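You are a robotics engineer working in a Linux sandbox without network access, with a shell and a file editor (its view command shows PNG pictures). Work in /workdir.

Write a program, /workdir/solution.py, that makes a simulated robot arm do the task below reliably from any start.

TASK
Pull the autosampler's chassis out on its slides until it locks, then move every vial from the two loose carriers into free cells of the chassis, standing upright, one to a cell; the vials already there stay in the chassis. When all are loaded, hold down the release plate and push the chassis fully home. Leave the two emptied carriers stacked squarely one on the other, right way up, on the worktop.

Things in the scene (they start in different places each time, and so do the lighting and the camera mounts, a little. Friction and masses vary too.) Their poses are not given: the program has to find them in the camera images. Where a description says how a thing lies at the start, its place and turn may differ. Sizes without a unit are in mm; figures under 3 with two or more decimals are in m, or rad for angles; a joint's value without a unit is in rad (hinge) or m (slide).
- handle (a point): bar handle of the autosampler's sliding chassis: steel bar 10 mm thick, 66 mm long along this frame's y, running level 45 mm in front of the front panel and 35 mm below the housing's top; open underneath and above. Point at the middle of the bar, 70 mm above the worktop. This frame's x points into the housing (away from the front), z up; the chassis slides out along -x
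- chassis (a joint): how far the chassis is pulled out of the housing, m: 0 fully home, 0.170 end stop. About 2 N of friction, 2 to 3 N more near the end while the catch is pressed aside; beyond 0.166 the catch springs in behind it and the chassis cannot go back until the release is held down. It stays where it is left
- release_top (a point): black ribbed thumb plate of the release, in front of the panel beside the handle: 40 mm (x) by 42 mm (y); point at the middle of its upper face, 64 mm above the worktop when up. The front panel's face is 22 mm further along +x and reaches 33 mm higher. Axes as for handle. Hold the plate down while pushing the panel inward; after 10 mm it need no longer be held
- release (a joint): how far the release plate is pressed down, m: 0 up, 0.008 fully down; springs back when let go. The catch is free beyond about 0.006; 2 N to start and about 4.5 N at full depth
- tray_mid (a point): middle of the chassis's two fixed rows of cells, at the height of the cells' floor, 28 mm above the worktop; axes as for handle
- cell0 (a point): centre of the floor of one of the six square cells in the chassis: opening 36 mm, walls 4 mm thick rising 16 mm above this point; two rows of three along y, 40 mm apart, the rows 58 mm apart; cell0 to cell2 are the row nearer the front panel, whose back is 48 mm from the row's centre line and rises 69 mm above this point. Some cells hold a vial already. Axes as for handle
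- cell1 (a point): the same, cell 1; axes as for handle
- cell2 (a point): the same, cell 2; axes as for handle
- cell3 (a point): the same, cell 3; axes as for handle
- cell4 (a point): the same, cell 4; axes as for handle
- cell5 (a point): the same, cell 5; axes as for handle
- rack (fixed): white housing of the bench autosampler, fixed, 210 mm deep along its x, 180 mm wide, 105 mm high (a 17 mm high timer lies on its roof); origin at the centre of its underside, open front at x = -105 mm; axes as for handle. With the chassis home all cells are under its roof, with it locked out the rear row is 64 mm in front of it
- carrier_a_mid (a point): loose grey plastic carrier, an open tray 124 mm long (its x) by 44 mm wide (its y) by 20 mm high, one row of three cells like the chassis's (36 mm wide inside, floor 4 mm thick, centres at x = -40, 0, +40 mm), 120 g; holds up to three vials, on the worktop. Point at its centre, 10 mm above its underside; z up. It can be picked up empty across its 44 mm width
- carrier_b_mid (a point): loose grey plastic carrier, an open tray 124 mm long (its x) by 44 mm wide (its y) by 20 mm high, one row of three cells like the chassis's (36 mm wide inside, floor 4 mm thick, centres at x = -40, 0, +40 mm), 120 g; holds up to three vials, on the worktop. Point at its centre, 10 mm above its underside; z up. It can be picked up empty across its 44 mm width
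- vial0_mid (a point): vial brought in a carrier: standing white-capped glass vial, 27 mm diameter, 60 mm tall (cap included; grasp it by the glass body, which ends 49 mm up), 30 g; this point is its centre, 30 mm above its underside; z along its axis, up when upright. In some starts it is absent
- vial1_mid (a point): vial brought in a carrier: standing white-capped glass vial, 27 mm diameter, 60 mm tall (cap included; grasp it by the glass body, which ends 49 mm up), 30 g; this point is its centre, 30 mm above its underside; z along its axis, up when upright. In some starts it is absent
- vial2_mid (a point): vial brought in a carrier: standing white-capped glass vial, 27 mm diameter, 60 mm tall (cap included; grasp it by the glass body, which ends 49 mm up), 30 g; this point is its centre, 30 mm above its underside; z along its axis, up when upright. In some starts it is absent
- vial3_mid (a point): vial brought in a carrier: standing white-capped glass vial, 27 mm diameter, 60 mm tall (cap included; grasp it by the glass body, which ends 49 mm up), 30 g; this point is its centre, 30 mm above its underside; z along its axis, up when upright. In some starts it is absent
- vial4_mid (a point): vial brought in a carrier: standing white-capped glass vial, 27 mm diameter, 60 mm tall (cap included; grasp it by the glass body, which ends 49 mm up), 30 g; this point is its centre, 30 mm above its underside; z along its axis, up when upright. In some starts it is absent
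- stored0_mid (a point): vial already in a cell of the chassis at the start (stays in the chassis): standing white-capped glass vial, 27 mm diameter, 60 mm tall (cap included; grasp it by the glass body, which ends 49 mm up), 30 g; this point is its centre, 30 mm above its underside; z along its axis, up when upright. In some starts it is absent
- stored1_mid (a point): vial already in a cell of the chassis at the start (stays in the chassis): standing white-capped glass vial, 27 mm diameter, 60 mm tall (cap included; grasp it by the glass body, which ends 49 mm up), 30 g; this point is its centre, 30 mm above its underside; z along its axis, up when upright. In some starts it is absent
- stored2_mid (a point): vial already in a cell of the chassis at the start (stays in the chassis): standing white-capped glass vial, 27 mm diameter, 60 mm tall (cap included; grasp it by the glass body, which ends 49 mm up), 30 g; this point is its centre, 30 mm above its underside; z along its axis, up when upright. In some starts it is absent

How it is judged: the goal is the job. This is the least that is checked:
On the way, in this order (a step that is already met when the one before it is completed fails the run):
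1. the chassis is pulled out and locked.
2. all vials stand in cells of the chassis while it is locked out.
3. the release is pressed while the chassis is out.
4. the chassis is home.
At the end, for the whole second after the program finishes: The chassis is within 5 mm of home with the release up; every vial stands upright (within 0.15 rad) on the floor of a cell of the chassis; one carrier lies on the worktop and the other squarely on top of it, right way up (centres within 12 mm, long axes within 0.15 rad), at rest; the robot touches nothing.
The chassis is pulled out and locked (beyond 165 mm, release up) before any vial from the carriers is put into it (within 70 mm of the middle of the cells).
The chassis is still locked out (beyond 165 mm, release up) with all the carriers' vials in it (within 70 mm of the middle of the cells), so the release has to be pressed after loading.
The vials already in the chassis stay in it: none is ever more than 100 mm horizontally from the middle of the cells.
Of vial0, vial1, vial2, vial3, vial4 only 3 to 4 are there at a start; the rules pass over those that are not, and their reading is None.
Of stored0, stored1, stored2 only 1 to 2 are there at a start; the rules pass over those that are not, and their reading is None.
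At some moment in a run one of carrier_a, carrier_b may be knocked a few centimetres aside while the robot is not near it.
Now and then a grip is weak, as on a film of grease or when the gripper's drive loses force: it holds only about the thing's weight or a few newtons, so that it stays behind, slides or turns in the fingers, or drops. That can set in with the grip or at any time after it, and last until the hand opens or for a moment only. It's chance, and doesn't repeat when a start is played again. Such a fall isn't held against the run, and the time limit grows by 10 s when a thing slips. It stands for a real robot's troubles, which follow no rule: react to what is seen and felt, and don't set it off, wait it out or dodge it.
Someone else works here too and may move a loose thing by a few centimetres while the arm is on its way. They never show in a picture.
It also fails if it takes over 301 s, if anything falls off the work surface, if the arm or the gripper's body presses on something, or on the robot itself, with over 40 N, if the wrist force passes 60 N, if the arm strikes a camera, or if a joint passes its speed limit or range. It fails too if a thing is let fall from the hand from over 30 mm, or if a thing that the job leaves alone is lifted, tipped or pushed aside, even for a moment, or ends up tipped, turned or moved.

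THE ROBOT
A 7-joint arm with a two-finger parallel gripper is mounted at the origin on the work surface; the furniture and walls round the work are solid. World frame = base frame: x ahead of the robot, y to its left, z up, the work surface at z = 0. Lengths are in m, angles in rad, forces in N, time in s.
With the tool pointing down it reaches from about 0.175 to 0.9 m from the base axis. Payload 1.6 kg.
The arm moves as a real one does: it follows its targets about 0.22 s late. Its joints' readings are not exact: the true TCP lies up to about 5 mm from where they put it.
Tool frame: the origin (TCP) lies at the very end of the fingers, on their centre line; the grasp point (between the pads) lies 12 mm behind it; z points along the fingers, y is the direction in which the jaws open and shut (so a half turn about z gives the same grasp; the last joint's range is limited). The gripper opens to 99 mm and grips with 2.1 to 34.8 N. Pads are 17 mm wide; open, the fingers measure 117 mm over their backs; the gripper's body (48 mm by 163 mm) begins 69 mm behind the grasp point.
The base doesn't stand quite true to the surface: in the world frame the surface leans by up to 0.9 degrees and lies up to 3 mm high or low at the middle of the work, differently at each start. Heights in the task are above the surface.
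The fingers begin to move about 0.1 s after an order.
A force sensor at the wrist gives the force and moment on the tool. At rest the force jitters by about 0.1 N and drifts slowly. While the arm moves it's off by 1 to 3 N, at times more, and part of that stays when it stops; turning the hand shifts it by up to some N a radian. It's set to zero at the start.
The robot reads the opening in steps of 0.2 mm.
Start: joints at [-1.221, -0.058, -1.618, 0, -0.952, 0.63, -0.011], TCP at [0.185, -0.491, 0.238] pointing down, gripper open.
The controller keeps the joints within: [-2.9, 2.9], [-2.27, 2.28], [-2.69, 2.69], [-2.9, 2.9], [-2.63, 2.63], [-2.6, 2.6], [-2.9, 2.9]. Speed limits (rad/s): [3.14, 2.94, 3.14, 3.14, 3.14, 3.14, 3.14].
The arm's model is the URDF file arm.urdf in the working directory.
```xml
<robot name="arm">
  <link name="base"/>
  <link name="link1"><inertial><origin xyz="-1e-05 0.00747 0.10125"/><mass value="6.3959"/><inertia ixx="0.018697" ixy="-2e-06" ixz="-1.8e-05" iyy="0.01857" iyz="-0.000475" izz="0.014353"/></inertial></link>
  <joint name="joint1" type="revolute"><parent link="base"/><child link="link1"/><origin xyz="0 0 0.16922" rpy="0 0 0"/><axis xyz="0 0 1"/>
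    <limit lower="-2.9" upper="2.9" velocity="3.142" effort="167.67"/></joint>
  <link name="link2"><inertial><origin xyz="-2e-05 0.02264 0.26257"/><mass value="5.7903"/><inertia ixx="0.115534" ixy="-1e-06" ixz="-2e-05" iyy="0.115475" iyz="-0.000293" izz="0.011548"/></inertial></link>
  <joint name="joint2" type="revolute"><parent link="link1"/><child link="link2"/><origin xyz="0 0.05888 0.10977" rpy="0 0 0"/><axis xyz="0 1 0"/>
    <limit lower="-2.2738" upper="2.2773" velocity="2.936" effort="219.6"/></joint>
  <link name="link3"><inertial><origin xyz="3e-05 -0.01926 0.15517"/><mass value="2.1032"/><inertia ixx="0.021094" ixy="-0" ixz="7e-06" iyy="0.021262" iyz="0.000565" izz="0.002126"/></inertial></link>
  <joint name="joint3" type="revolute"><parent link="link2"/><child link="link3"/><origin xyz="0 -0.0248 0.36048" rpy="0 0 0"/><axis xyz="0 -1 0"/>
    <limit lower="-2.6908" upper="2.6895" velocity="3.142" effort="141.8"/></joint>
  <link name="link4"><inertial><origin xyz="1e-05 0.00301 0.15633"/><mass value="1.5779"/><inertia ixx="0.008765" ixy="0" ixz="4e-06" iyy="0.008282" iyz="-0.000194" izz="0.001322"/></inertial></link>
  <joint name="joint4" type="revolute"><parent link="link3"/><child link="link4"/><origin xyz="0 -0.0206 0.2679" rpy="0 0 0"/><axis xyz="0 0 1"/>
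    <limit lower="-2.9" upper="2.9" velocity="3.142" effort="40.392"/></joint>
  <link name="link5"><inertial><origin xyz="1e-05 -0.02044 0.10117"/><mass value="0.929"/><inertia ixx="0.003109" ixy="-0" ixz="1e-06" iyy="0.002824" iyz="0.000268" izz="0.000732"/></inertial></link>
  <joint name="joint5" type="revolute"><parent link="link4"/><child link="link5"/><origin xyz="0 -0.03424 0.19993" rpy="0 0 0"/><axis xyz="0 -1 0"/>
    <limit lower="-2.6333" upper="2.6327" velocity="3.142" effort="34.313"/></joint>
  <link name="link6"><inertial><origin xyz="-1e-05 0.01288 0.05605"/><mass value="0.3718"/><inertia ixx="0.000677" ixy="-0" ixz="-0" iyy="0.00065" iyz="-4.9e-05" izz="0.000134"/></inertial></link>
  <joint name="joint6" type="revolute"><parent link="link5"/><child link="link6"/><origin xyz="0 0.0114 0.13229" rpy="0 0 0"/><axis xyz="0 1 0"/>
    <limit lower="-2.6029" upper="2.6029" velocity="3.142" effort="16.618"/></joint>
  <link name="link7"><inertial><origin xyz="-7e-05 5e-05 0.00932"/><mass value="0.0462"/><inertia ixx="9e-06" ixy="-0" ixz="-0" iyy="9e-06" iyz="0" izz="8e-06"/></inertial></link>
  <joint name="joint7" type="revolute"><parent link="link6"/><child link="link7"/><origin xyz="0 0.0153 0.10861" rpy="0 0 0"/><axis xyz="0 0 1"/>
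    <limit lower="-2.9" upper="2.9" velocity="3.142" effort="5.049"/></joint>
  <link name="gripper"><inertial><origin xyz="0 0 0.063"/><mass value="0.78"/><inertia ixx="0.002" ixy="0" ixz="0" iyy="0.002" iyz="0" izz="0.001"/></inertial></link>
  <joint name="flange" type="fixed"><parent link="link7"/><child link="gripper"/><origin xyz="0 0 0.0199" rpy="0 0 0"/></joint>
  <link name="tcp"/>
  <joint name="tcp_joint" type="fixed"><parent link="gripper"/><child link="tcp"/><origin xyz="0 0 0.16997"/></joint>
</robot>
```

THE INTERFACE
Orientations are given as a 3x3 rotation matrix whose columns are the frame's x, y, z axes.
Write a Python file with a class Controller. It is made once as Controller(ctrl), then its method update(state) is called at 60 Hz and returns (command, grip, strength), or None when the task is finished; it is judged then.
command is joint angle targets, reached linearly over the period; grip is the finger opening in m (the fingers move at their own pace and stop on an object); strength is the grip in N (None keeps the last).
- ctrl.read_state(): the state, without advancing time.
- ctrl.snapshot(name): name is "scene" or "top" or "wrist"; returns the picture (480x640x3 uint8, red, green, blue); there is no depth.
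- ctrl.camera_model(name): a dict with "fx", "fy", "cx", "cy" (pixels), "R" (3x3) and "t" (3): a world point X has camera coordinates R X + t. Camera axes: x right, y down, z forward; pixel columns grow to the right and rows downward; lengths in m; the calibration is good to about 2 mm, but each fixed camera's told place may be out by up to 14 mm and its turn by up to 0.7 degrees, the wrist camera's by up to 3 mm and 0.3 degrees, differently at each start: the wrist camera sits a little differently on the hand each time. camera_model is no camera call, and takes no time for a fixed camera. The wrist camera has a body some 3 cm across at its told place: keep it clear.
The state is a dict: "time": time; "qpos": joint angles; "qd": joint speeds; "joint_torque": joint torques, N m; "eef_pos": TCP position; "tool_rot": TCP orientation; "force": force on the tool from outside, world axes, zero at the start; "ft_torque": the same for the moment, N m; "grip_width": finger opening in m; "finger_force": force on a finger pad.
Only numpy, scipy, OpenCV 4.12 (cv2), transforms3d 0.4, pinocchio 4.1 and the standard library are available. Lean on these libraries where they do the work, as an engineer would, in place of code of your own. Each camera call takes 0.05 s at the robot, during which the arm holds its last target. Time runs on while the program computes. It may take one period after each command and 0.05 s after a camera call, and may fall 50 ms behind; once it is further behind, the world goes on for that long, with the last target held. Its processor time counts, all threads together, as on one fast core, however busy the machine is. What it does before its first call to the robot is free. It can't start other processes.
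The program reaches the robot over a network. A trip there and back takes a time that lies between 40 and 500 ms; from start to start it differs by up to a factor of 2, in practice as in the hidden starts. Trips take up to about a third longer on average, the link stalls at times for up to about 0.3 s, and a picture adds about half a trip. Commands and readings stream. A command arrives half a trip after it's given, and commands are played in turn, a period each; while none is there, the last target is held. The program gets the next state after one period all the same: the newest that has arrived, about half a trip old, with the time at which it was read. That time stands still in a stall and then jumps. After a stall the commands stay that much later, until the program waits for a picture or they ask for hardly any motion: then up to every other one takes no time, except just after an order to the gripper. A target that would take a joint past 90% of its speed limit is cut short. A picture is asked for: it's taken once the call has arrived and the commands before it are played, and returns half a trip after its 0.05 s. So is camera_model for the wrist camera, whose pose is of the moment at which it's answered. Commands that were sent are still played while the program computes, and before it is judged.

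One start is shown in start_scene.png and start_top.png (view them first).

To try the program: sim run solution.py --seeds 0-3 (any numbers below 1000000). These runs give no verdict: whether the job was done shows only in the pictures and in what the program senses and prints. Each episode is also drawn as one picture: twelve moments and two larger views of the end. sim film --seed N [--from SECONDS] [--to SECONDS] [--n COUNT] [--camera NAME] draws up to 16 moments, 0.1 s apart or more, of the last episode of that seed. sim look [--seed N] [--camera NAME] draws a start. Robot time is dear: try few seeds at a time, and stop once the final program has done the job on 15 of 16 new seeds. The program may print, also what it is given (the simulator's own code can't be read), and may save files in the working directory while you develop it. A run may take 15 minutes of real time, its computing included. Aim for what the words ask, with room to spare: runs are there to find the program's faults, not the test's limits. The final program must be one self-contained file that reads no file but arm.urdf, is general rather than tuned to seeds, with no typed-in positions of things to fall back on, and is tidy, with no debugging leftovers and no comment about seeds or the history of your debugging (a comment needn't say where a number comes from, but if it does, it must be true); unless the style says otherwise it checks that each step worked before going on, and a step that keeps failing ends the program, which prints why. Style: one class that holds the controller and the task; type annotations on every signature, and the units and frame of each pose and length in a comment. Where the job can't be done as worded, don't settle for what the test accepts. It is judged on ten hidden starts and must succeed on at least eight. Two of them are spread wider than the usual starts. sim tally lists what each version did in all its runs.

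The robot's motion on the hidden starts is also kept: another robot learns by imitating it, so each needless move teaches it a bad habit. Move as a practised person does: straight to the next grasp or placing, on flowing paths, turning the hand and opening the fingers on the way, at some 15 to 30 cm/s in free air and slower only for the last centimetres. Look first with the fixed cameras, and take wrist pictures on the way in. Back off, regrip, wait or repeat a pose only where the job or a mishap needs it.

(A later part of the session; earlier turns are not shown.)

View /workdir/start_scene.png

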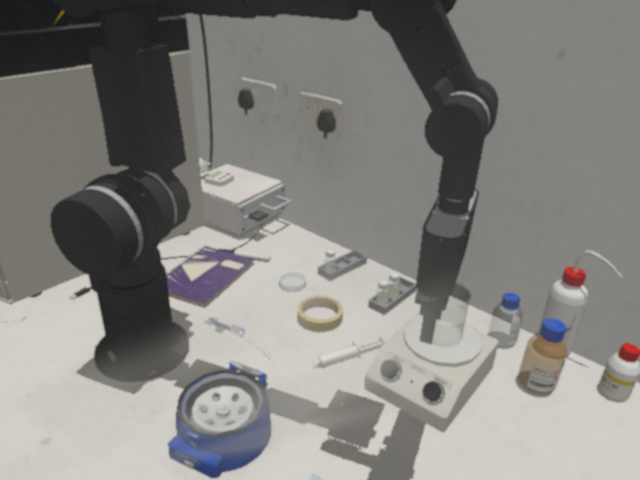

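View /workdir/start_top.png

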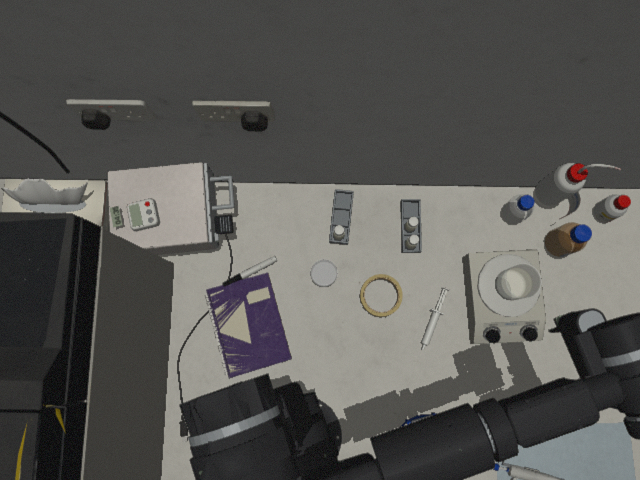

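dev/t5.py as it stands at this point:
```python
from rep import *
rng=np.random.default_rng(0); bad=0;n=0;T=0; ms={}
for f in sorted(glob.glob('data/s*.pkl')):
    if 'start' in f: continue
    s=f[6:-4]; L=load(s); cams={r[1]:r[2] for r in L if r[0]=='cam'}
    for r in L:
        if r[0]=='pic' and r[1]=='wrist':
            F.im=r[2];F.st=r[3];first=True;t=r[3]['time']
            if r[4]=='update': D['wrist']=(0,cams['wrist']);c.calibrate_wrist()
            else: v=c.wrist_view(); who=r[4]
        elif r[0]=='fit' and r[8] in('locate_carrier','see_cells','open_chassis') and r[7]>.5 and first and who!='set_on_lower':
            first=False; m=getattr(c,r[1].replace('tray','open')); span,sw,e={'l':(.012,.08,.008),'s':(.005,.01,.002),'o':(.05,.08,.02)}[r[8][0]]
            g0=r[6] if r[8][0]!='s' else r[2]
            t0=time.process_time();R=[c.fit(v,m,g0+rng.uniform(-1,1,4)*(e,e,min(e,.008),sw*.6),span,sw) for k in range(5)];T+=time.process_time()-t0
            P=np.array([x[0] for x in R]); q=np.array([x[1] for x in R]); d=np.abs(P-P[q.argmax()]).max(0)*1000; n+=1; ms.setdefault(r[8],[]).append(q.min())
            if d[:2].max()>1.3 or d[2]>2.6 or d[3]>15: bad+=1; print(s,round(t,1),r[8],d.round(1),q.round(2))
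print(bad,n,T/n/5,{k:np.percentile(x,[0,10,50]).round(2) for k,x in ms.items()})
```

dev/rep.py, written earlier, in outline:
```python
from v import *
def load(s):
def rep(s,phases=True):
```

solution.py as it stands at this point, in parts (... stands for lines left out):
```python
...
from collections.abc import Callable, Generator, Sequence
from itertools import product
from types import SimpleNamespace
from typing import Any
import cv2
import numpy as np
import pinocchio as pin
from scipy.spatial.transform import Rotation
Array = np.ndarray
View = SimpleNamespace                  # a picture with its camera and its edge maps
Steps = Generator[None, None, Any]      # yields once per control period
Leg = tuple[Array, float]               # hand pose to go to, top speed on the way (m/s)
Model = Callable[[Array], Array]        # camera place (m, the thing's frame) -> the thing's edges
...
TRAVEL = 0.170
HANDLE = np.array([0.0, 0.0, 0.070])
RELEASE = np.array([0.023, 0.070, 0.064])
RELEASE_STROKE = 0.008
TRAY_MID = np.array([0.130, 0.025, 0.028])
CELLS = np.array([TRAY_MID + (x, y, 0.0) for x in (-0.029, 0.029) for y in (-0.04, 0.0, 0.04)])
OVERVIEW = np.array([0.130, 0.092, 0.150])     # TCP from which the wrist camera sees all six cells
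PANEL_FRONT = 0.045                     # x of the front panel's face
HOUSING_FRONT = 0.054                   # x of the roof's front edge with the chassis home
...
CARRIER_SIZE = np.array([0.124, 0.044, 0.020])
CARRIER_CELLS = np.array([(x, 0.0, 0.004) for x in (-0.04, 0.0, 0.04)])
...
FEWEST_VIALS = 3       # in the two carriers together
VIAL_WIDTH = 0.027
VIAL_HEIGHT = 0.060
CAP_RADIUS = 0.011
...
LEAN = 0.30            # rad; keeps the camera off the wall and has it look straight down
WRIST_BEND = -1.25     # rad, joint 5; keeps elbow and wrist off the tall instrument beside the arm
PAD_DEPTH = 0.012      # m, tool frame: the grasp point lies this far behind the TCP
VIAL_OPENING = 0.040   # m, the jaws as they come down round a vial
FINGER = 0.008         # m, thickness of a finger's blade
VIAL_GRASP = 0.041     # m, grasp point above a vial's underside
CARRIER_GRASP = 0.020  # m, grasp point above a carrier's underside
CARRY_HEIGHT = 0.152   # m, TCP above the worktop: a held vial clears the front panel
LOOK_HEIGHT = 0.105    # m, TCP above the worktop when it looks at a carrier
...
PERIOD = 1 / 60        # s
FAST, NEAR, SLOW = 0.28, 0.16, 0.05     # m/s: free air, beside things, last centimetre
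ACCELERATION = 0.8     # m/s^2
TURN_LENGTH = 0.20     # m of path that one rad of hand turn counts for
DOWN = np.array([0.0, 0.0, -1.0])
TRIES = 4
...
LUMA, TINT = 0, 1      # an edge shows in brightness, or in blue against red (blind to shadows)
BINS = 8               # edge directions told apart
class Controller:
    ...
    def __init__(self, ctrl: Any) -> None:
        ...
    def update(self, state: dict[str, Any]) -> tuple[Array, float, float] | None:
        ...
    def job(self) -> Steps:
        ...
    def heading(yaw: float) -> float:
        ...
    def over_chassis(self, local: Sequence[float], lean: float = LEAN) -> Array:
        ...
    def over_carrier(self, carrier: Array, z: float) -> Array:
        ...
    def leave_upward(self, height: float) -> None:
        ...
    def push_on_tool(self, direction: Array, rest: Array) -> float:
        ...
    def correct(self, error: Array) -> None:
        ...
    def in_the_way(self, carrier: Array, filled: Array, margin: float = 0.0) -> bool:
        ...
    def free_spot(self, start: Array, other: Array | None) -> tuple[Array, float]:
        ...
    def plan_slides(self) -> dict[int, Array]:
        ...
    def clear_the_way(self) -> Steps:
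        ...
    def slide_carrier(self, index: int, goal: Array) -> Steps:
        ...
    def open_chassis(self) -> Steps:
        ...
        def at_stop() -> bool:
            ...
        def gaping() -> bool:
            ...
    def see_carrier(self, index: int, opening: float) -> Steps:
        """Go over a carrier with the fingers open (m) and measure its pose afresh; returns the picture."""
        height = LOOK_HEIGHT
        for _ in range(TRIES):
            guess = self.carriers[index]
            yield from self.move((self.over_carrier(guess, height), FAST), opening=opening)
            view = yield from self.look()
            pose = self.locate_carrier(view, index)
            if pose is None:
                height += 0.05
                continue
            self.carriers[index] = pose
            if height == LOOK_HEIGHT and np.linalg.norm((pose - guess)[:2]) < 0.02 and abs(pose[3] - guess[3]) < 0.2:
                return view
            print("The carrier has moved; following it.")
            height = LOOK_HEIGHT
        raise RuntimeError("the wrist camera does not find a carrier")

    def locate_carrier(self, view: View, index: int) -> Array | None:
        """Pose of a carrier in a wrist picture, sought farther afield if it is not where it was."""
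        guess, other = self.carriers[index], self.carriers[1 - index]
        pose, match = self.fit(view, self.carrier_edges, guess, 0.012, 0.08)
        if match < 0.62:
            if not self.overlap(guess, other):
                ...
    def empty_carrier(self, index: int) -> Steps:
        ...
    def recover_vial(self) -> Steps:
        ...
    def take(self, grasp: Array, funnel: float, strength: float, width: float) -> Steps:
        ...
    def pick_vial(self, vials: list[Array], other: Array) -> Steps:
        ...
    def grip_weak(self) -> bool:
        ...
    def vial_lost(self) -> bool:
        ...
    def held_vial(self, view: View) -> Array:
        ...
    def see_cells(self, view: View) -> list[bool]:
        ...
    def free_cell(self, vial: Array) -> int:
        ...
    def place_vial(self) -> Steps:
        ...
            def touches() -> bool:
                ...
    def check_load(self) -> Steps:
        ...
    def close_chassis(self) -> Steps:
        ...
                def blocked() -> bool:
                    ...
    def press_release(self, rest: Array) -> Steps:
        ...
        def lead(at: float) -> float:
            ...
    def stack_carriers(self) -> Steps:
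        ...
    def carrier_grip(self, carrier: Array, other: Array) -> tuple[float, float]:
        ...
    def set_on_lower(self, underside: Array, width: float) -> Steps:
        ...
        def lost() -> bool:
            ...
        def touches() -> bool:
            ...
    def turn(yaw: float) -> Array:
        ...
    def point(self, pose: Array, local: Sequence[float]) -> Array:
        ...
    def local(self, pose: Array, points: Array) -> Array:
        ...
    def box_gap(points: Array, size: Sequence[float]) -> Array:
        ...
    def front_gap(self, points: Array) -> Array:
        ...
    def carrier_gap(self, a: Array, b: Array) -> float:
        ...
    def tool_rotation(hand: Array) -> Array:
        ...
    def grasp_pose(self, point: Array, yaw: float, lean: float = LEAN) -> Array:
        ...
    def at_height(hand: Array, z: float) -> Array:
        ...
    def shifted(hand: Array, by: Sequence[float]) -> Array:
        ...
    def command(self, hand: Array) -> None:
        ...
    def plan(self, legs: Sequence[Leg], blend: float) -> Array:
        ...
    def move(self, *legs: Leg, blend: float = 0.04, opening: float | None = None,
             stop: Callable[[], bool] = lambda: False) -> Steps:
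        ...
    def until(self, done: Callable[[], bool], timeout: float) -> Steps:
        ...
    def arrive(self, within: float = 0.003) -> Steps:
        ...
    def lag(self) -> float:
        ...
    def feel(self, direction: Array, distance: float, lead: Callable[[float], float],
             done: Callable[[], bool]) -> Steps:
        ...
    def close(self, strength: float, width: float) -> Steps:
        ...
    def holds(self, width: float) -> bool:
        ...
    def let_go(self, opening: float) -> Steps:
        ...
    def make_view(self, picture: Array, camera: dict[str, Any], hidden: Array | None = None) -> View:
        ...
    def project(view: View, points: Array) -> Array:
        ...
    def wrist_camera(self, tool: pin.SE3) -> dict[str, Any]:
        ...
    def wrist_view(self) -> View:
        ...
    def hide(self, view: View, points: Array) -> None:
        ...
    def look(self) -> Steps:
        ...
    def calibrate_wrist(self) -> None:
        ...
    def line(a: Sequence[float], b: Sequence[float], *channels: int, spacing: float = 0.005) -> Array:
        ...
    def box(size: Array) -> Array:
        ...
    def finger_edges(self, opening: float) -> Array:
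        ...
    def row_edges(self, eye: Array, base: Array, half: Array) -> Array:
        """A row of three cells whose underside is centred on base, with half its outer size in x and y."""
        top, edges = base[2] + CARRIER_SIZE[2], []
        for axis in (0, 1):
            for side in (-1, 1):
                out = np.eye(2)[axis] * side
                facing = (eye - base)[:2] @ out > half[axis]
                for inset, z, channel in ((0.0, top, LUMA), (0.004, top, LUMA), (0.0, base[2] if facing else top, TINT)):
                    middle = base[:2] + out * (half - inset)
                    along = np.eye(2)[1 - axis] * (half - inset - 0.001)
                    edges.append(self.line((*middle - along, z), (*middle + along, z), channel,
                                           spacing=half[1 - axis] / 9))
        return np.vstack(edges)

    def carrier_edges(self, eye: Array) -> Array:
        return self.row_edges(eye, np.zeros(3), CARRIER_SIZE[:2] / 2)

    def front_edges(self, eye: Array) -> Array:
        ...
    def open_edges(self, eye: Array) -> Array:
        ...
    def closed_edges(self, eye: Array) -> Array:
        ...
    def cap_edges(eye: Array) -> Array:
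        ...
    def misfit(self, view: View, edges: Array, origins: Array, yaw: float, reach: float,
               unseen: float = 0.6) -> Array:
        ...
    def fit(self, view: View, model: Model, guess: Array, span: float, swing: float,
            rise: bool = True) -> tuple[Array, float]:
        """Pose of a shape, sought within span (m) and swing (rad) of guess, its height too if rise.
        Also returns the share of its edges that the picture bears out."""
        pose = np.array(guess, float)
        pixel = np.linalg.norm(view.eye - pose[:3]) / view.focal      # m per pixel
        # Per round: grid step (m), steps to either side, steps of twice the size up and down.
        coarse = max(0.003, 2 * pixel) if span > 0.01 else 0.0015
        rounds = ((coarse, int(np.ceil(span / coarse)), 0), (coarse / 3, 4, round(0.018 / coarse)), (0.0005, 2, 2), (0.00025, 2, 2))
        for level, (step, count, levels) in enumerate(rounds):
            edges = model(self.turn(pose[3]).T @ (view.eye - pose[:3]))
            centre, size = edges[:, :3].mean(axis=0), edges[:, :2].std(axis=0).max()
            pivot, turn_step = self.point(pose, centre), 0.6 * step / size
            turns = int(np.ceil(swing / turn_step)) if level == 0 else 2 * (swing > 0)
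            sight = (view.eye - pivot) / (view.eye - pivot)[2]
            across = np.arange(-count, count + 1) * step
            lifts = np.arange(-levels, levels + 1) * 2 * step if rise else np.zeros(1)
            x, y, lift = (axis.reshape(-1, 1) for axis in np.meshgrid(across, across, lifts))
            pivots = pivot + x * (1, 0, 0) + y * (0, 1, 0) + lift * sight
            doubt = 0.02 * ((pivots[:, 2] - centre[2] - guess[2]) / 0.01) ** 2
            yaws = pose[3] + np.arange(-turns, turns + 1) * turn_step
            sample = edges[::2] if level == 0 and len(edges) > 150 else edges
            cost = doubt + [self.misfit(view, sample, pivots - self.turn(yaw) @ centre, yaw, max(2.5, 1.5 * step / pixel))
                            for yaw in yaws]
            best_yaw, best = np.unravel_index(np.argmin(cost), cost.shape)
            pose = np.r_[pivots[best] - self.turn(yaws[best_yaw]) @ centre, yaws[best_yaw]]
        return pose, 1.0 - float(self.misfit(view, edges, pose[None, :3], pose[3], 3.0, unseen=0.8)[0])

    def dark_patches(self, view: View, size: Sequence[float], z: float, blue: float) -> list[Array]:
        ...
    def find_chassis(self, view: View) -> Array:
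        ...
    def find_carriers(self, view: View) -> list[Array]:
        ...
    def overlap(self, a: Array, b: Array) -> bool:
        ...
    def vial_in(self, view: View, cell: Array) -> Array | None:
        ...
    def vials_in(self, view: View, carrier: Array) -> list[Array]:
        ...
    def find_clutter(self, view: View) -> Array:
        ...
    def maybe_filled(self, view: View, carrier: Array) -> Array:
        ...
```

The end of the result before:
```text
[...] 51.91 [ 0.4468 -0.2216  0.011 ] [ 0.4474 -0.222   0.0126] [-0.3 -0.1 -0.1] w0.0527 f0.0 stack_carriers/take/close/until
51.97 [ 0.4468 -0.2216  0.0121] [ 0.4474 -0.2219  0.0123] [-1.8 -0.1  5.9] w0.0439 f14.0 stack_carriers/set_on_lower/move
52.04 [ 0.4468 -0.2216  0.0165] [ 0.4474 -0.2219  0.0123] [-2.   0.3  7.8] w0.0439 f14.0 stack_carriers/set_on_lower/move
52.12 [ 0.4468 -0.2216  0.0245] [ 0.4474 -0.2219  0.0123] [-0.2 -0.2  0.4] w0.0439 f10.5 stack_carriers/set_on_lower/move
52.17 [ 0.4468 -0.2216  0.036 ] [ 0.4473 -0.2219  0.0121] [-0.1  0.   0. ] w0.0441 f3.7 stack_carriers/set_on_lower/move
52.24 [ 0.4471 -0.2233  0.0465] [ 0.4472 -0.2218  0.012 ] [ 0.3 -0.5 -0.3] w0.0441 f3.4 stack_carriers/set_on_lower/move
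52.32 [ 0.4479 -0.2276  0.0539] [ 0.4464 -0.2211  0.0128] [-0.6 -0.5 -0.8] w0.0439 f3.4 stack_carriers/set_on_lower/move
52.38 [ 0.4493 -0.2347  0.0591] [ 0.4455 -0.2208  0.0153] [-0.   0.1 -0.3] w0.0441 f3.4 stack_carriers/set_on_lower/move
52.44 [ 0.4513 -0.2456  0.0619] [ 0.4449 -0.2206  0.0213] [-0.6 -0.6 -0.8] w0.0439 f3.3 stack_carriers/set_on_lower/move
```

```bash
cd /workdir; cp solution.py dev/sol_a.py; python - <<'E'
exec(open('dev/ed.py').read())
rep("""                                           spacing=half[1 - axis] / 9))
""","""                                           spacing=half[1 - axis] / 9))
        along = np.eye(2)[np.argmax(half)]
        for divider in (-0.022, -0.018, 0.018, 0.022):
            middle, across = base[:2] + divider * along, 0.016 * along[::-1]
            edges.append(self.line((*middle - across, top), (*middle + across, top), LUMA, spacing=0.004))
""")
rep("doubt = 0.02 *","doubt = 0.01 *")
rep("(coarse / 3, 4, round(0.018 / coarse))","(coarse / 3, 5, round(0.018 / coarse))")
save()
E
python dev/t5.py; python - <<'E'
import sys; sys.path.insert(0,'dev')
from rep import *
L=load(284); cams={r[1]:r[2] for r in L if r[0]=='cam'}; out=[]
for r in L:
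    if r[0]=='pic' and r[1]=='wrist':
        F.im=r[2];F.st=r[3];t=r[3]['time'];first=1
        if r[4]=='update': D['wrist']=(0,cams['wrist']);c.calibrate_wrist()
    elif r[0]=='fit' and r[8]=='locate_carrier' and first and (abs(t-60.6)<.3 or abs(t-8.7)<.3 or abs(t-64)<.3):
        first=0;v=c.wrist_view(); p,m=c.fit(v,c.carrier_edges,r[6],.012,.08); print(p,r[6],m); im=big(F.im,3); draw(im,v,c.carrier_edges,p,3); u=int(c.project(v,p[:3])[0]*3); out.append(im[400:1440,u-250:u+250])
cv2.imwrite('m1.png',np.hstack(out))
E
```

View /workdir/m1.png

```text
284 60.6 locate_carrier [1.5 0.2 8.  3.3] [0.63 0.71 0.71 0.71 0.71]
5 34.8 locate_carrier [ 0.9  0.4  4.3 10.4] [0.68 0.65 0.68 0.68 0.68]
2 93 0.058553270077419374 {'open_chassis': array([0.52, 0.56, 0.6 ]), 'locate_carrier': array([0.56, 0.63, 0.72]), 'see_cells': array([0.52, 0.52, 0.61])}
[ 0.4901 -0.0608  0.0029  0.1273] [ 0.489  -0.0606 -0.0006  0.1306] 0.6298930644989014
[ 0.5308 -0.1397  0.0048  0.1398] [ 0.5323 -0.1398 -0.0037  0.1398] 0.7119378745555878
[ 0.4558 -0.231   0.0044  0.091 ] [ 0.4558 -0.231   0.0044  0.091 ] 0.5519793331623077
```

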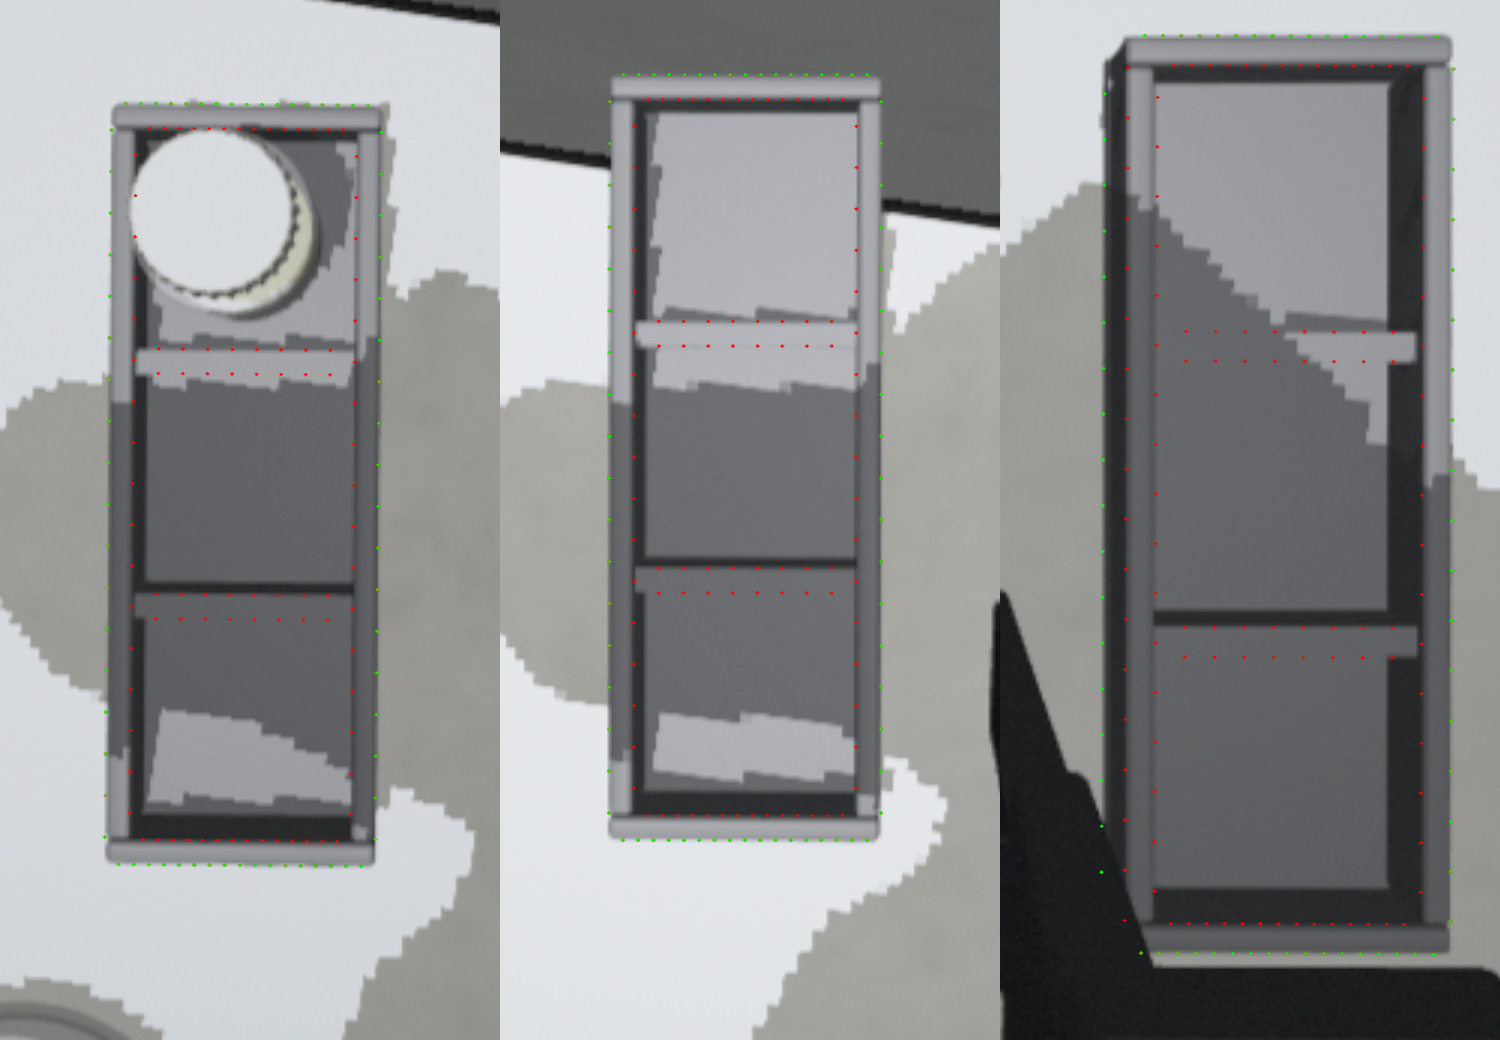

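```bash
cd /workdir && wc -l solution.py && sed -n 1,480p solution.py
```

```bash
cd /workdir && sed -n 480,1100p solution.py
```

```text
1007 solution.py
"""Load the autosampler: pull the chassis out, move the vials in, close it, stack the carriers.

Lengths are in m, angles in rad, forces in N, times in s. Frames:
  world    the robot's base frame.
  tool     origin at the TCP, z along the fingers, y along the jaws' travel.
  chassis  origin on the worktop under the middle of the handle, x into the housing, z up.
  carrier  origin at the centre of its underside, x along the row of cells, z up.
A *pose* of a thing is (x, y, z, yaw) of its frame in the world frame.
A *hand pose* is (x, y, z, yaw, lean): the TCP in the world frame, the heading of the side that
carries the camera, and the angle by which the fingers point that way instead of straight down.
"""
from collections.abc import Callable, Generator, Sequence
from itertools import product
from types import SimpleNamespace
from typing import Any

import cv2
import numpy as np
import pinocchio as pin
from scipy.spatial.transform import Rotation

Array = np.ndarray
View = SimpleNamespace                  # a picture with its camera and its edge maps
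Steps = Generator[None, None, Any]      # yields once per control period
Leg = tuple[Array, float]               # hand pose to go to, top speed on the way (m/s)
Model = Callable[[Array], Array]        # camera place (m, the thing's frame) -> the thing's edges

# Chassis, m, chassis frame.
TRAVEL = 0.170
HANDLE = np.array([0.0, 0.0, 0.070])
RELEASE = np.array([0.023, 0.070, 0.064])
RELEASE_STROKE = 0.008
TRAY_MID = np.array([0.130, 0.025, 0.028])
CELLS = np.array([TRAY_MID + (x, y, 0.0) for x in (-0.029, 0.029) for y in (-0.04, 0.0, 0.04)])
OVERVIEW = np.array([0.130, 0.092, 0.150])     # TCP from which the wrist camera sees all six cells
PANEL_FRONT = 0.045                     # x of the front panel's face
HOUSING_FRONT = 0.054                   # x of the roof's front edge with the chassis home

# Carrier, m, carrier frame.
CARRIER_SIZE = np.array([0.124, 0.044, 0.020])
CARRIER_CELLS = np.array([(x, 0.0, 0.004) for x in (-0.04, 0.0, 0.04)])

# Vial, m; heights are above its underside.
FEWEST_VIALS = 3       # in the two carriers together
VIAL_WIDTH = 0.027
VIAL_HEIGHT = 0.060
CAP_RADIUS = 0.011

# Hand.
LEAN = 0.30            # rad; keeps the camera off the wall and has it look straight down
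WRIST_BEND = -1.25     # rad, joint 5; keeps elbow and wrist off the tall instrument beside the arm
PAD_DEPTH = 0.012      # m, tool frame: the grasp point lies this far behind the TCP
VIAL_OPENING = 0.040   # m, the jaws as they come down round a vial
FINGER = 0.008         # m, thickness of a finger's blade
VIAL_GRASP = 0.041     # m, grasp point above a vial's underside
CARRIER_GRASP = 0.020  # m, grasp point above a carrier's underside
CARRY_HEIGHT = 0.152   # m, TCP above the worktop: a held vial clears the front panel
LOOK_HEIGHT = 0.105    # m, TCP above the worktop when it looks at a carrier

# Motion.
PERIOD = 1 / 60        # s
FAST, NEAR, SLOW = 0.28, 0.16, 0.05     # m/s: free air, beside things, last centimetre
ACCELERATION = 0.8     # m/s^2
TURN_LENGTH = 0.20     # m of path that one rad of hand turn counts for
DOWN = np.array([0.0, 0.0, -1.0])
TRIES = 4

# Edge fitting.
LUMA, TINT = 0, 1      # an edge shows in brightness, or in blue against red (blind to shadows)
BINS = 8               # edge directions told apart


class Controller:
    """Runs the job as a generator that is stepped once per control period."""

    def __init__(self, ctrl: Any) -> None:
        self.model = pin.buildModelFromUrdf("arm.urdf")
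        self.data = self.model.createData()
        self.tcp_frame = self.model.getFrameId("tcp")
        self.ctrl = ctrl
        self.state = ctrl.read_state()
        self.joints = np.array(self.state["qpos"], float)
        side = -self.state["tool_rot"][:, 0]
        # Commanded hand pose (m, rad, world frame), finger opening (m) and grip (N).
        self.hand = np.r_[self.state["eef_pos"], np.arctan2(side[1], side[0]), 0.0]
        self.opening = float(self.state["grip_width"])
        self.strength = 8.0
        self.lens: dict[str, Any] = {}
        self.mount = pin.SE3.Identity()         # wrist camera in the tool frame (m)
        self.chassis = np.zeros(4)              # pose (m, rad, world frame)
        self.carriers: list[Array] = []         # poses (m, rad, world frame), nearest the chassis first
        self.clutter = np.zeros((0, 3))         # points (m, world frame) where the worktop is not bare
        self.filled: list[bool] | None = None   # per cell of the chassis, once it has been seen
        self.way_out: list[Leg] = []            # how the hand must leave the place where it is
        self.script = self.job()

    def update(self, state: dict[str, Any]) -> tuple[Array, float, float] | None:
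        self.state = state
        try:
            next(self.script)
        except StopIteration:
            print("Job done.")
            return None
        except RuntimeError as trouble:
            print(f"Stopped: {trouble}.")
            return None
        return self.joints, self.opening, self.strength

    # ---------------------------------------------------------------- the job

    def job(self) -> Steps:
        view = self.make_view(self.ctrl.snapshot("top"), self.ctrl.camera_model("top"))
        self.calibrate_wrist()
        self.chassis = self.find_chassis(view)
        self.carriers = sorted(self.find_carriers(view), key=lambda pose: np.linalg.norm((pose - self.chassis)[:2]))
        stocked = [self.maybe_filled(view, pose) for pose in self.carriers]
        if np.sum(stocked) < FEWEST_VIALS:
            stocked = [np.ones(3, bool)] * 2
        if self.in_the_way(self.carriers[0], stocked[0]):
            self.clutter = self.find_clutter(view)
            yield from self.clear_the_way()
        yield from self.open_chassis()
        for index in (0, 1):
            if stocked[index].any():
                yield from self.empty_carrier(index)
        yield from self.check_load()
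        yield from self.close_chassis()
        yield from self.stack_carriers()

    @staticmethod
    def heading(yaw: float) -> float:
        """Of the two hand yaws along a line at yaw (rad), the one that leans away from the wall."""
        return (yaw + np.pi / 2) % np.pi - np.pi / 2

    def over_chassis(self, local: Sequence[float], lean: float = LEAN) -> Array:
        """Hand pose with the TCP at a point (m, chassis frame) and the jaws along the slides."""
        return np.r_[self.point(self.chassis, local), self.heading(self.chassis[3] - np.pi / 2), lean]

    def over_carrier(self, carrier: Array, z: float) -> Array:
        """Hand pose with the TCP z (m) above the carrier's underside and all of it in view."""
        yaw = self.heading(carrier[3])
        return np.r_[carrier[:3] + self.turn(yaw) @ (-0.015, 0.0, z), yaw, LEAN]

    def leave_upward(self, height: float) -> None:
        """Have the next move begin by lifting the TCP to this height (m) above the worktop."""
        self.way_out = [(self.at_height(self.hand, max(self.hand[2], self.chassis[2] + height)), FAST)]

    def push_on_tool(self, direction: Array, rest: Array) -> float:
        """Force (N) with which the tool pushes along direction (world frame), rest being the idle reading."""
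        return float((rest - self.state["force"]) @ direction)

    def correct(self, error: Array) -> None:
        """Shift all that the top camera found by its error (m, world frame)."""
        self.chassis = self.chassis + np.r_[error, 0.0]
        self.carriers = [pose + np.r_[error, 0.0] for pose in self.carriers]
        self.clutter = self.clutter + error

    def in_the_way(self, carrier: Array, filled: Array, margin: float = 0.0) -> bool:
        """Whether the closed chassis, once out, would meet the carrier or leave the fingers no room
        beside the vials in its filled cells; margin (m) asks for more room."""
        cells = self.local(self.chassis, self.point(carrier, CARRIER_CELLS[filled])) + (TRAVEL, 0, 0)
        corners = self.local(self.chassis, self.point(carrier, self.box(CARRIER_SIZE))) + (TRAVEL, 0, 0)
        return bool(np.any(self.front_gap(cells) < 0.039 + margin) or corners[:, 0].max() > PANEL_FRONT - 0.015 - margin)

    def free_spot(self, start: Array, other: Array | None) -> tuple[Array, float]:
        """Where to slide a carrier from the pose start: out of the chassis's way and clear of the
        carrier at pose other. Returns the pose and its cost: the way (m) and the clutter met."""
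        outward, along = -self.turn(self.chassis[3])[:, 0], self.turn(self.chassis[3])[:, 1]
        square = self.heading(self.chassis[3] - np.pi / 2 - start[3])
        clutter = self.clutter[np.linalg.norm((self.clutter - start[:3])[:, :2], axis=1) < 0.2]
        corners = self.box(CARRIER_SIZE)
        # The worktop surely reaches as far back (m, world x) as the things that stand on it.
        back = max(self.point(self.chassis, (HOUSING_FRONT, TRAY_MID[1] - 0.07, 0.0))[0],
                   *(self.point(pose, corners)[:, 0].max() + 0.005 for pose in self.carriers))
        best, least = start, np.inf
        for out, aside, swing in product(np.arange(13) * 0.01, np.arange(-4, 5) * 0.015, (0.0, square / 2, square)):
            step = np.r_[out * outward + aside * along, swing]
            goal, cost = start + step, np.hypot(out, aside) + 0.03 * abs(swing)
            if (cost > least or self.point(goal, corners)[:, 0].max() > back or self.in_the_way(goal, np.ones(3, bool), 0.008)
                    or other is not None and self.carrier_gap(goal, other) < 0.024):
                continue
            cost += 0.002 * sum(np.sum(self.box_gap(self.local(start + share * step, clutter), CARRIER_SIZE) < 0.012)
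                                for share in (0.5, 1.0))
            if cost < least:
                best, least = goal, cost
        return best, least

    def plan_slides(self) -> dict[int, Array]:
        """Change of pose (m, rad, world frame) per carrier that has to make way, in order."""
        near, far = self.carriers
        alone, cost_alone = self.free_spot(near, far)
        pushing, cost_near = self.free_spot(near, None)
        yielding, cost_far = self.free_spot(far, pushing)
        if cost_near + cost_far + 0.06 < cost_alone:
            return {1: yielding - far, 0: pushing - near}
        if np.isinf(cost_alone):
            raise RuntimeError("there is no room for the carrier that stands in the chassis's way")
        return {0: alone - near}

    def clear_the_way(self) -> Steps:
        """Slide the first carrier out of the chassis's way, and the second before it if need be."""
        for index, step in self.plan_slides().items():
            told = self.carriers[index]
            yield from self.see_carrier(index, 0.060)
            seen, self.carriers[index] = self.carriers[index], told
            self.correct(np.clip((seen - told)[:3], -0.025, 0.025))
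            goal, self.carriers[index] = self.carriers[index] + step, seen
            yield from self.slide_carrier(index, goal)

    def slide_carrier(self, index: int, goal: Array) -> Steps:
        """Move the carrier under the hand to the pose goal, skimming the worktop."""
        for _ in range(TRIES):
            pose = self.carriers[index]
            yaw, swing = self.heading(pose[3]), self.heading(goal[3] - pose[3])
            moved = yield from self.take(self.grasp_pose(self.point(pose, (0, 0, CARRIER_GRASP)), yaw), 0.065, 18.0, CARRIER_SIZE[1])
            if moved:
                end = self.grasp_pose(np.r_[goal[:2], pose[2] + CARRIER_GRASP], yaw + swing)
                yield from self.move((self.shifted(self.hand, (0, 0, 0.005)), SLOW), (self.shifted(end, (0, 0, 0.005)), NEAR),
                                     (self.shifted(end, (0, 0, 0.0005)), SLOW), blend=0.01)
                yield from self.arrive()
                moved = self.holds(CARRIER_SIZE[1]) and not self.grip_weak()
                self.carriers[index] = np.r_[goal[:2], pose[2], pose[3] + swing]
            yield from self.let_go(0.058)
            self.leave_upward(0.11)
            if moved:
                return
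            print("The grip on the carrier failed; looking again.")
            yield from self.see_carrier(index, 0.060)
            if np.linalg.norm((self.carriers[index] - goal)[:2]) < 0.008:
                return
        raise RuntimeError("the carrier cannot be slid aside")

    def open_chassis(self) -> Steps:
        """Pull the handle to the end stop. The light grip lets the jaws give way there, which
        bounds the force."""
        yield from self.move((self.over_chassis((0.0, 0.03, 0.155)), FAST), opening=0.034)
        view = yield from self.look()
        pose, match = self.fit(view, self.closed_edges, self.chassis, 0.05, 0.08)
        if match < 0.4:
            raise RuntimeError("the wrist camera does not find the handle")
        self.correct((pose - self.chassis)[:3])
        self.chassis = pose
        outward = -self.turn(pose[3])[:, 0]
        grasp = self.grasp_pose(self.point(pose, HANDLE + (0, 0, 0.002)), self.over_chassis(HANDLE)[3])
        yield from self.move((self.shifted(grasp, (0, 0, 0.045)), NEAR), (grasp, NEAR), blend=0.02)
        yield from self.arrive(0.004)
        rest = self.state["force"].copy()

        def at_stop() -> bool:
            out = (self.state["eef_pos"] - grasp[:3]) @ outward - (self.state["grip_width"] - 0.010) / 2
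            return out > TRAVEL - 0.005 and self.push_on_tool(outward, rest) > 8.5

        def gaping() -> bool:
            return self.state["grip_width"] > 0.022

        for _ in range(TRIES):
            if not (yield from self.close(6.0, 0.010)) and self.state["grip_width"] < 0.007:
                raise RuntimeError("the fingers missed the handle")
            legs = [(self.shifted(grasp, outward * out), speed) for out, speed in ((TRAVEL - 0.010, NEAR), (TRAVEL + 0.008, SLOW))
                    if out > (self.hand - grasp)[:3] @ outward]
            if (yield from self.move(*legs, stop=gaping)):
                yield from self.feel(outward, 0.005, lambda at: at + 0.007, lambda: at_stop() or gaping())
            if at_stop():
                self.chassis = pose + np.r_[outward * TRAVEL, 0.0]
                yield from self.let_go(0.028)
                end = self.shifted(grasp, outward * (TRAVEL + 0.002))
                self.way_out = [(self.shifted(end, (0, 0, 0.010)), NEAR), (self.shifted(end, (0, 0, 0.050)), FAST)]
                return
            print("The handle slipped; gripping it again.")
            yield from self.arrive(0.005)
            yield from self.let_go(self.state["grip_width"] + 0.008)
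        raise RuntimeError("the chassis does not come out to its stop")

    def see_carrier(self, index: int, opening: float) -> Steps:
        """Go over a carrier with the fingers open (m) and measure its pose afresh; returns the picture."""
        height = LOOK_HEIGHT
        for _ in range(TRIES):
            guess = self.carriers[index]
            yield from self.move((self.over_carrier(guess, height), FAST), opening=opening)
            view = yield from self.look()
            pose = self.locate_carrier(view, index)
            if pose is None:
                height += 0.05
                continue
            self.carriers[index] = pose
            if height == LOOK_HEIGHT and np.linalg.norm((pose - guess)[:2]) < 0.02 and abs(pose[3] - guess[3]) < 0.2:
                return view
            print("The carrier has moved; following it.")
            height = LOOK_HEIGHT
        raise RuntimeError("the wrist camera does not find a carrier")

    def locate_carrier(self, view: View, index: int) -> Array | None:
        """Pose of a carrier in a wrist picture, sought farther afield if it is not where it was."""
        guess, other = self.carriers[index], self.carriers[1 - index]
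        pose, match = self.fit(view, self.carrier_edges, guess, 0.012, 0.08)
        if match < 0.62:
            if not self.overlap(guess, other):
                self.hide(view, self.point(other, self.box(CARRIER_SIZE + (0.004, 0.004, 0.0))))
            pose, match = max((pose, match), self.fit(view, self.carrier_edges, guess, 0.07, 0.6), key=lambda fit: fit[1])
        return pose if match > 0.45 else None

    def empty_carrier(self, index: int) -> Steps:
        """Move all the vials of a carrier into the chassis."""
        mishaps, left = 0, 0
        while mishaps < TRIES:
            view = yield from self.see_carrier(index, VIAL_OPENING)
            vials = self.vials_in(view, self.carriers[index])
            if len(vials) < left:
                left -= 1
                yield from self.recover_vial()
                continue
            if not vials:
                return
            left = len(vials)
            if (yield from self.pick_vial(vials, self.carriers[1 - index])) and (yield from self.place_vial()):
                left -= 1
                if left == 0:
                    return
            else:
                print("The vial slipped from the fingers.")
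                mishaps += 1
        raise RuntimeError("a vial keeps slipping")

    def recover_vial(self) -> Steps:
        yield from self.move((self.over_chassis(OVERVIEW), FAST))
        view = yield from self.look()
        self.ctrl.snapshot("top")
        raise RuntimeError("a vial fell")

    def take(self, grasp: Array, funnel: float, strength: float, width: float) -> Steps:
        """Come down on a hand pose, straight for the last funnel (m), and grip a thing of this width (m)."""
        rest = self.state["force"].copy()
        if not (yield from self.move((self.shifted(grasp, (0, 0, funnel)), NEAR), (self.shifted(grasp, (0, 0, 0.012)), NEAR),
                                     (grasp, 2 * SLOW), blend=0.02, stop=lambda: self.push_on_tool(DOWN, rest) > 8.0)):
            return False
        yield from self.arrive(0.004)
        return (yield from self.close(strength, width))

    def pick_vial(self, vials: list[Array], other: Array) -> Steps:
        """Grip one of the vials standing at these places (m, world frame), the carrier at pose other
        being nearby. Prefers the vial nearest the robot and the yaw at which it is put down."""
        square = self.over_chassis(TRAY_MID)[3]
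        choices = []
        for rank, vial in enumerate(sorted(vials, key=lambda vial: vial[0])):
            neighbours = np.array([v for v in vials if v is not vial] + list(self.point(other, CARRIER_CELLS)))
            # Lean no more than the wall asks for: the hand's back then clears the tall things in front.
            cell = CELLS[0 if self.filled is None else self.free_cell(vial)]
            lean = np.interp(max(vial[0], self.point(self.chassis, cell)[0]), (0.47, 0.58), (0.15, 0.43))
            for swing in np.arange(-14, 15) * 0.1:
                grasp = self.grasp_pose(vial + (0, 0, VIAL_GRASP), square + swing, lean)
                fingers = self.point(grasp[:4], [(x, side * (VIAL_OPENING / 2 + y), 0.0) for side in (-1, 1)
                                                 for x in (-0.011 - 0.04 * lean, 0.0, 0.009) for y in (0.0, FINGER + 0.001)])
                room = min(self.front_gap(self.local(self.chassis, fingers)).min(),
                           np.linalg.norm((fingers[:, None] - neighbours)[..., :2], axis=2).min() - VIAL_WIDTH / 2)
                if room > -0.002 and self.front_gap(self.local(self.chassis, vial)) > VIAL_WIDTH / 2:
                    choices.append((abs(swing) + 0.2 * rank + 300 * max(0.0, 0.004 - room), grasp))
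        if not choices:
            raise RuntimeError("the fingers have no room beside the vials")
        held = yield from self.take(min(choices, key=lambda choice: choice[0])[1], 0.046, 8.0, VIAL_WIDTH)
        if not held:
            yield from self.let_go(VIAL_OPENING)
        self.leave_upward(CARRY_HEIGHT if held else LOOK_HEIGHT)
        return held

    def grip_weak(self) -> bool:
        return self.state["finger_force"] < 0.5 * self.strength

    def vial_lost(self) -> bool:
        return self.state["grip_width"] < 0.012

    def held_vial(self, view: View) -> Array:
        """Underside of the held vial from the TCP (m, world axes); marks the vial as hidden in view."""
        top = view.tcp - PAD_DEPTH * self.tool_rotation(self.hand)[:, 2] + (0, 0, VIAL_HEIGHT - VIAL_GRASP)
        cap, match = self.fit(view, self.cap_edges, np.r_[top, 0.0], 0.008, 0.0, rise=False)
        if match < 0.5:
            cap, match = max([self.fit(view, self.cap_edges, np.r_[top - (0, 0, slide), 0.0], 0.008, 0.0)
                              for slide in (0.0, 0.008, 0.016)], key=lambda fit: fit[1])
        if match > 0.45:
            top = cap[:3]
        ring = self.cap_edges(top)[:, :3] * (0.015 / CAP_RADIUS)
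        self.hide(view, np.vstack([top + ring, top + ring - (0, 0, VIAL_HEIGHT)]))
        return top - (0, 0, VIAL_HEIGHT) - view.tcp

    def see_cells(self, view: View) -> list[bool]:
        """Measure the chassis in a picture of all its cells; returns which hold a standing vial."""
        pose, match = self.fit(view, self.open_edges, self.chassis, 0.005, 0.01)
        if match < 0.35:
            raise RuntimeError("the cells are not where the locked chassis should have them")
        self.chassis = pose
        return [self.vial_in(view, cell) is not None for cell in self.point(pose, CELLS)]

    def free_cell(self, vial: Array) -> int:
        """The free cell nearest a vial at this place (m, world frame)."""
        if all(self.filled):
            raise RuntimeError("the chassis has no free cell left")
        away = np.abs(self.point(self.chassis, CELLS) - vial) @ (1.0, 0.2, 0.0)
        return int(np.argmin(np.where(self.filled, np.inf, away)))

    def place_vial(self) -> Steps:
        """Carry the held vial to a free cell and stand it there; False if it is lost on the way."""
        origin, lean = self.hand[:3].copy(), self.hand[4]
        for _ in range(TRIES):
            spot = OVERVIEW if self.filled is None else np.r_[CELLS[self.free_cell(origin)][:2], CARRY_HEIGHT]
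            yield from self.move((self.over_chassis(spot, lean), FAST), stop=self.vial_lost)
            if self.vial_lost():
                break
            view = yield from self.look()
            if self.vial_lost():
                break
            underside = self.held_vial(view)
            if self.filled is None:
                self.filled = self.see_cells(view)
            cell = self.free_cell(origin)
            goal = self.shifted(self.over_chassis(CELLS[cell], lean), -underside)
            rest = self.state["force"].copy()

            def touches() -> bool:
                return self.push_on_tool(DOWN, rest) > 5.0

            yield from self.move((self.shifted(goal, (0, 0, 0.080)), NEAR), (self.shifted(goal, (0, 0, 0.020)), NEAR), (goal, SLOW),
                                 blend=0.02, stop=lambda: touches() or self.vial_lost())
            yield from self.until(lambda: self.lag() < 0.003 or touches(), 1.5)
            if self.vial_lost():
                break
            if self.state["eef_pos"][2] < goal[2] + 0.010:
                yield from self.let_go(VIAL_OPENING)
                self.filled[cell] = True
                self.leave_upward(0.135)
                return True
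            print("The vial did not go into its cell; lifting it to look again.")
            self.leave_upward(CARRY_HEIGHT)
        else:
            raise RuntimeError("a vial does not go into its cell")
        self.opening = VIAL_OPENING
        self.leave_upward(0.135)
        return False

    def check_load(self) -> Steps:
        """On the way to the release, see that every vial stands in its cell."""
        yield from self.move((self.over_chassis(OVERVIEW), FAST), opening=0.020)
        view = yield from self.look()
        if self.see_cells(view) != self.filled:
            raise RuntimeError("a vial is not standing in its cell")

    def close_chassis(self) -> Steps:
        """Hold the release down with the fingertips and push the panel with a finger's back. The
        jaws are ajar and weak, so they give way when the chassis is home."""
        self.opening, self.strength = 0.020, 6.0
        inward = self.turn(self.chassis[3])[:, 0]
        against = PANEL_FRONT - self.opening / 2 - FINGER      # x of the TCP as it pushes (m, chassis frame)
        for _ in range(TRIES):
            above = self.over_chassis((against - 0.004, RELEASE[1], RELEASE[2] + 0.006))
            yield from self.move((self.over_chassis((0.005, RELEASE[1], 0.130)), FAST), (above, NEAR), blend=0.025)
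            yield from self.arrive(0.004)
            rest = self.state["force"].copy()
            if (yield from self.press_release(rest)):
                start = self.hand[:3].copy()

                def blocked() -> bool:
                    return self.push_on_tool(inward, rest) > 9.0

                yield from self.feel(inward, 0.030, lambda at: at + 0.009,
                                     lambda: blocked() or (self.state["eef_pos"] - start) @ inward > 0.018)
                if not blocked():
                    break
            print("The catch did not come free; pressing again.")
        else:
            raise RuntimeError("the release does not free the chassis")
        z = RELEASE[2] + 0.007
        home = self.over_chassis((against + TRAVEL, RELEASE[1], z))
        yield from self.move((self.over_chassis((against + 0.06, RELEASE[1], z)), NEAR),
                             (self.shifted(home, -0.012 * inward), NEAR), (self.shifted(home, 0.003 * inward), SLOW))
        stopped = yield from self.feel(inward, 0.008, lambda at: at + 0.008, blocked)
        short = (home[:3] - self.state["eef_pos"]) @ inward
        back = self.shifted(home, -0.015 * inward)
        self.way_out = [(back, NEAR), (self.shifted(back, (0, 0, 0.045) - 0.02 * inward), FAST)]
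        if not stopped or short > 0.005:
            raise RuntimeError("the chassis does not go home")

    def press_release(self, rest: Array) -> Steps:
```

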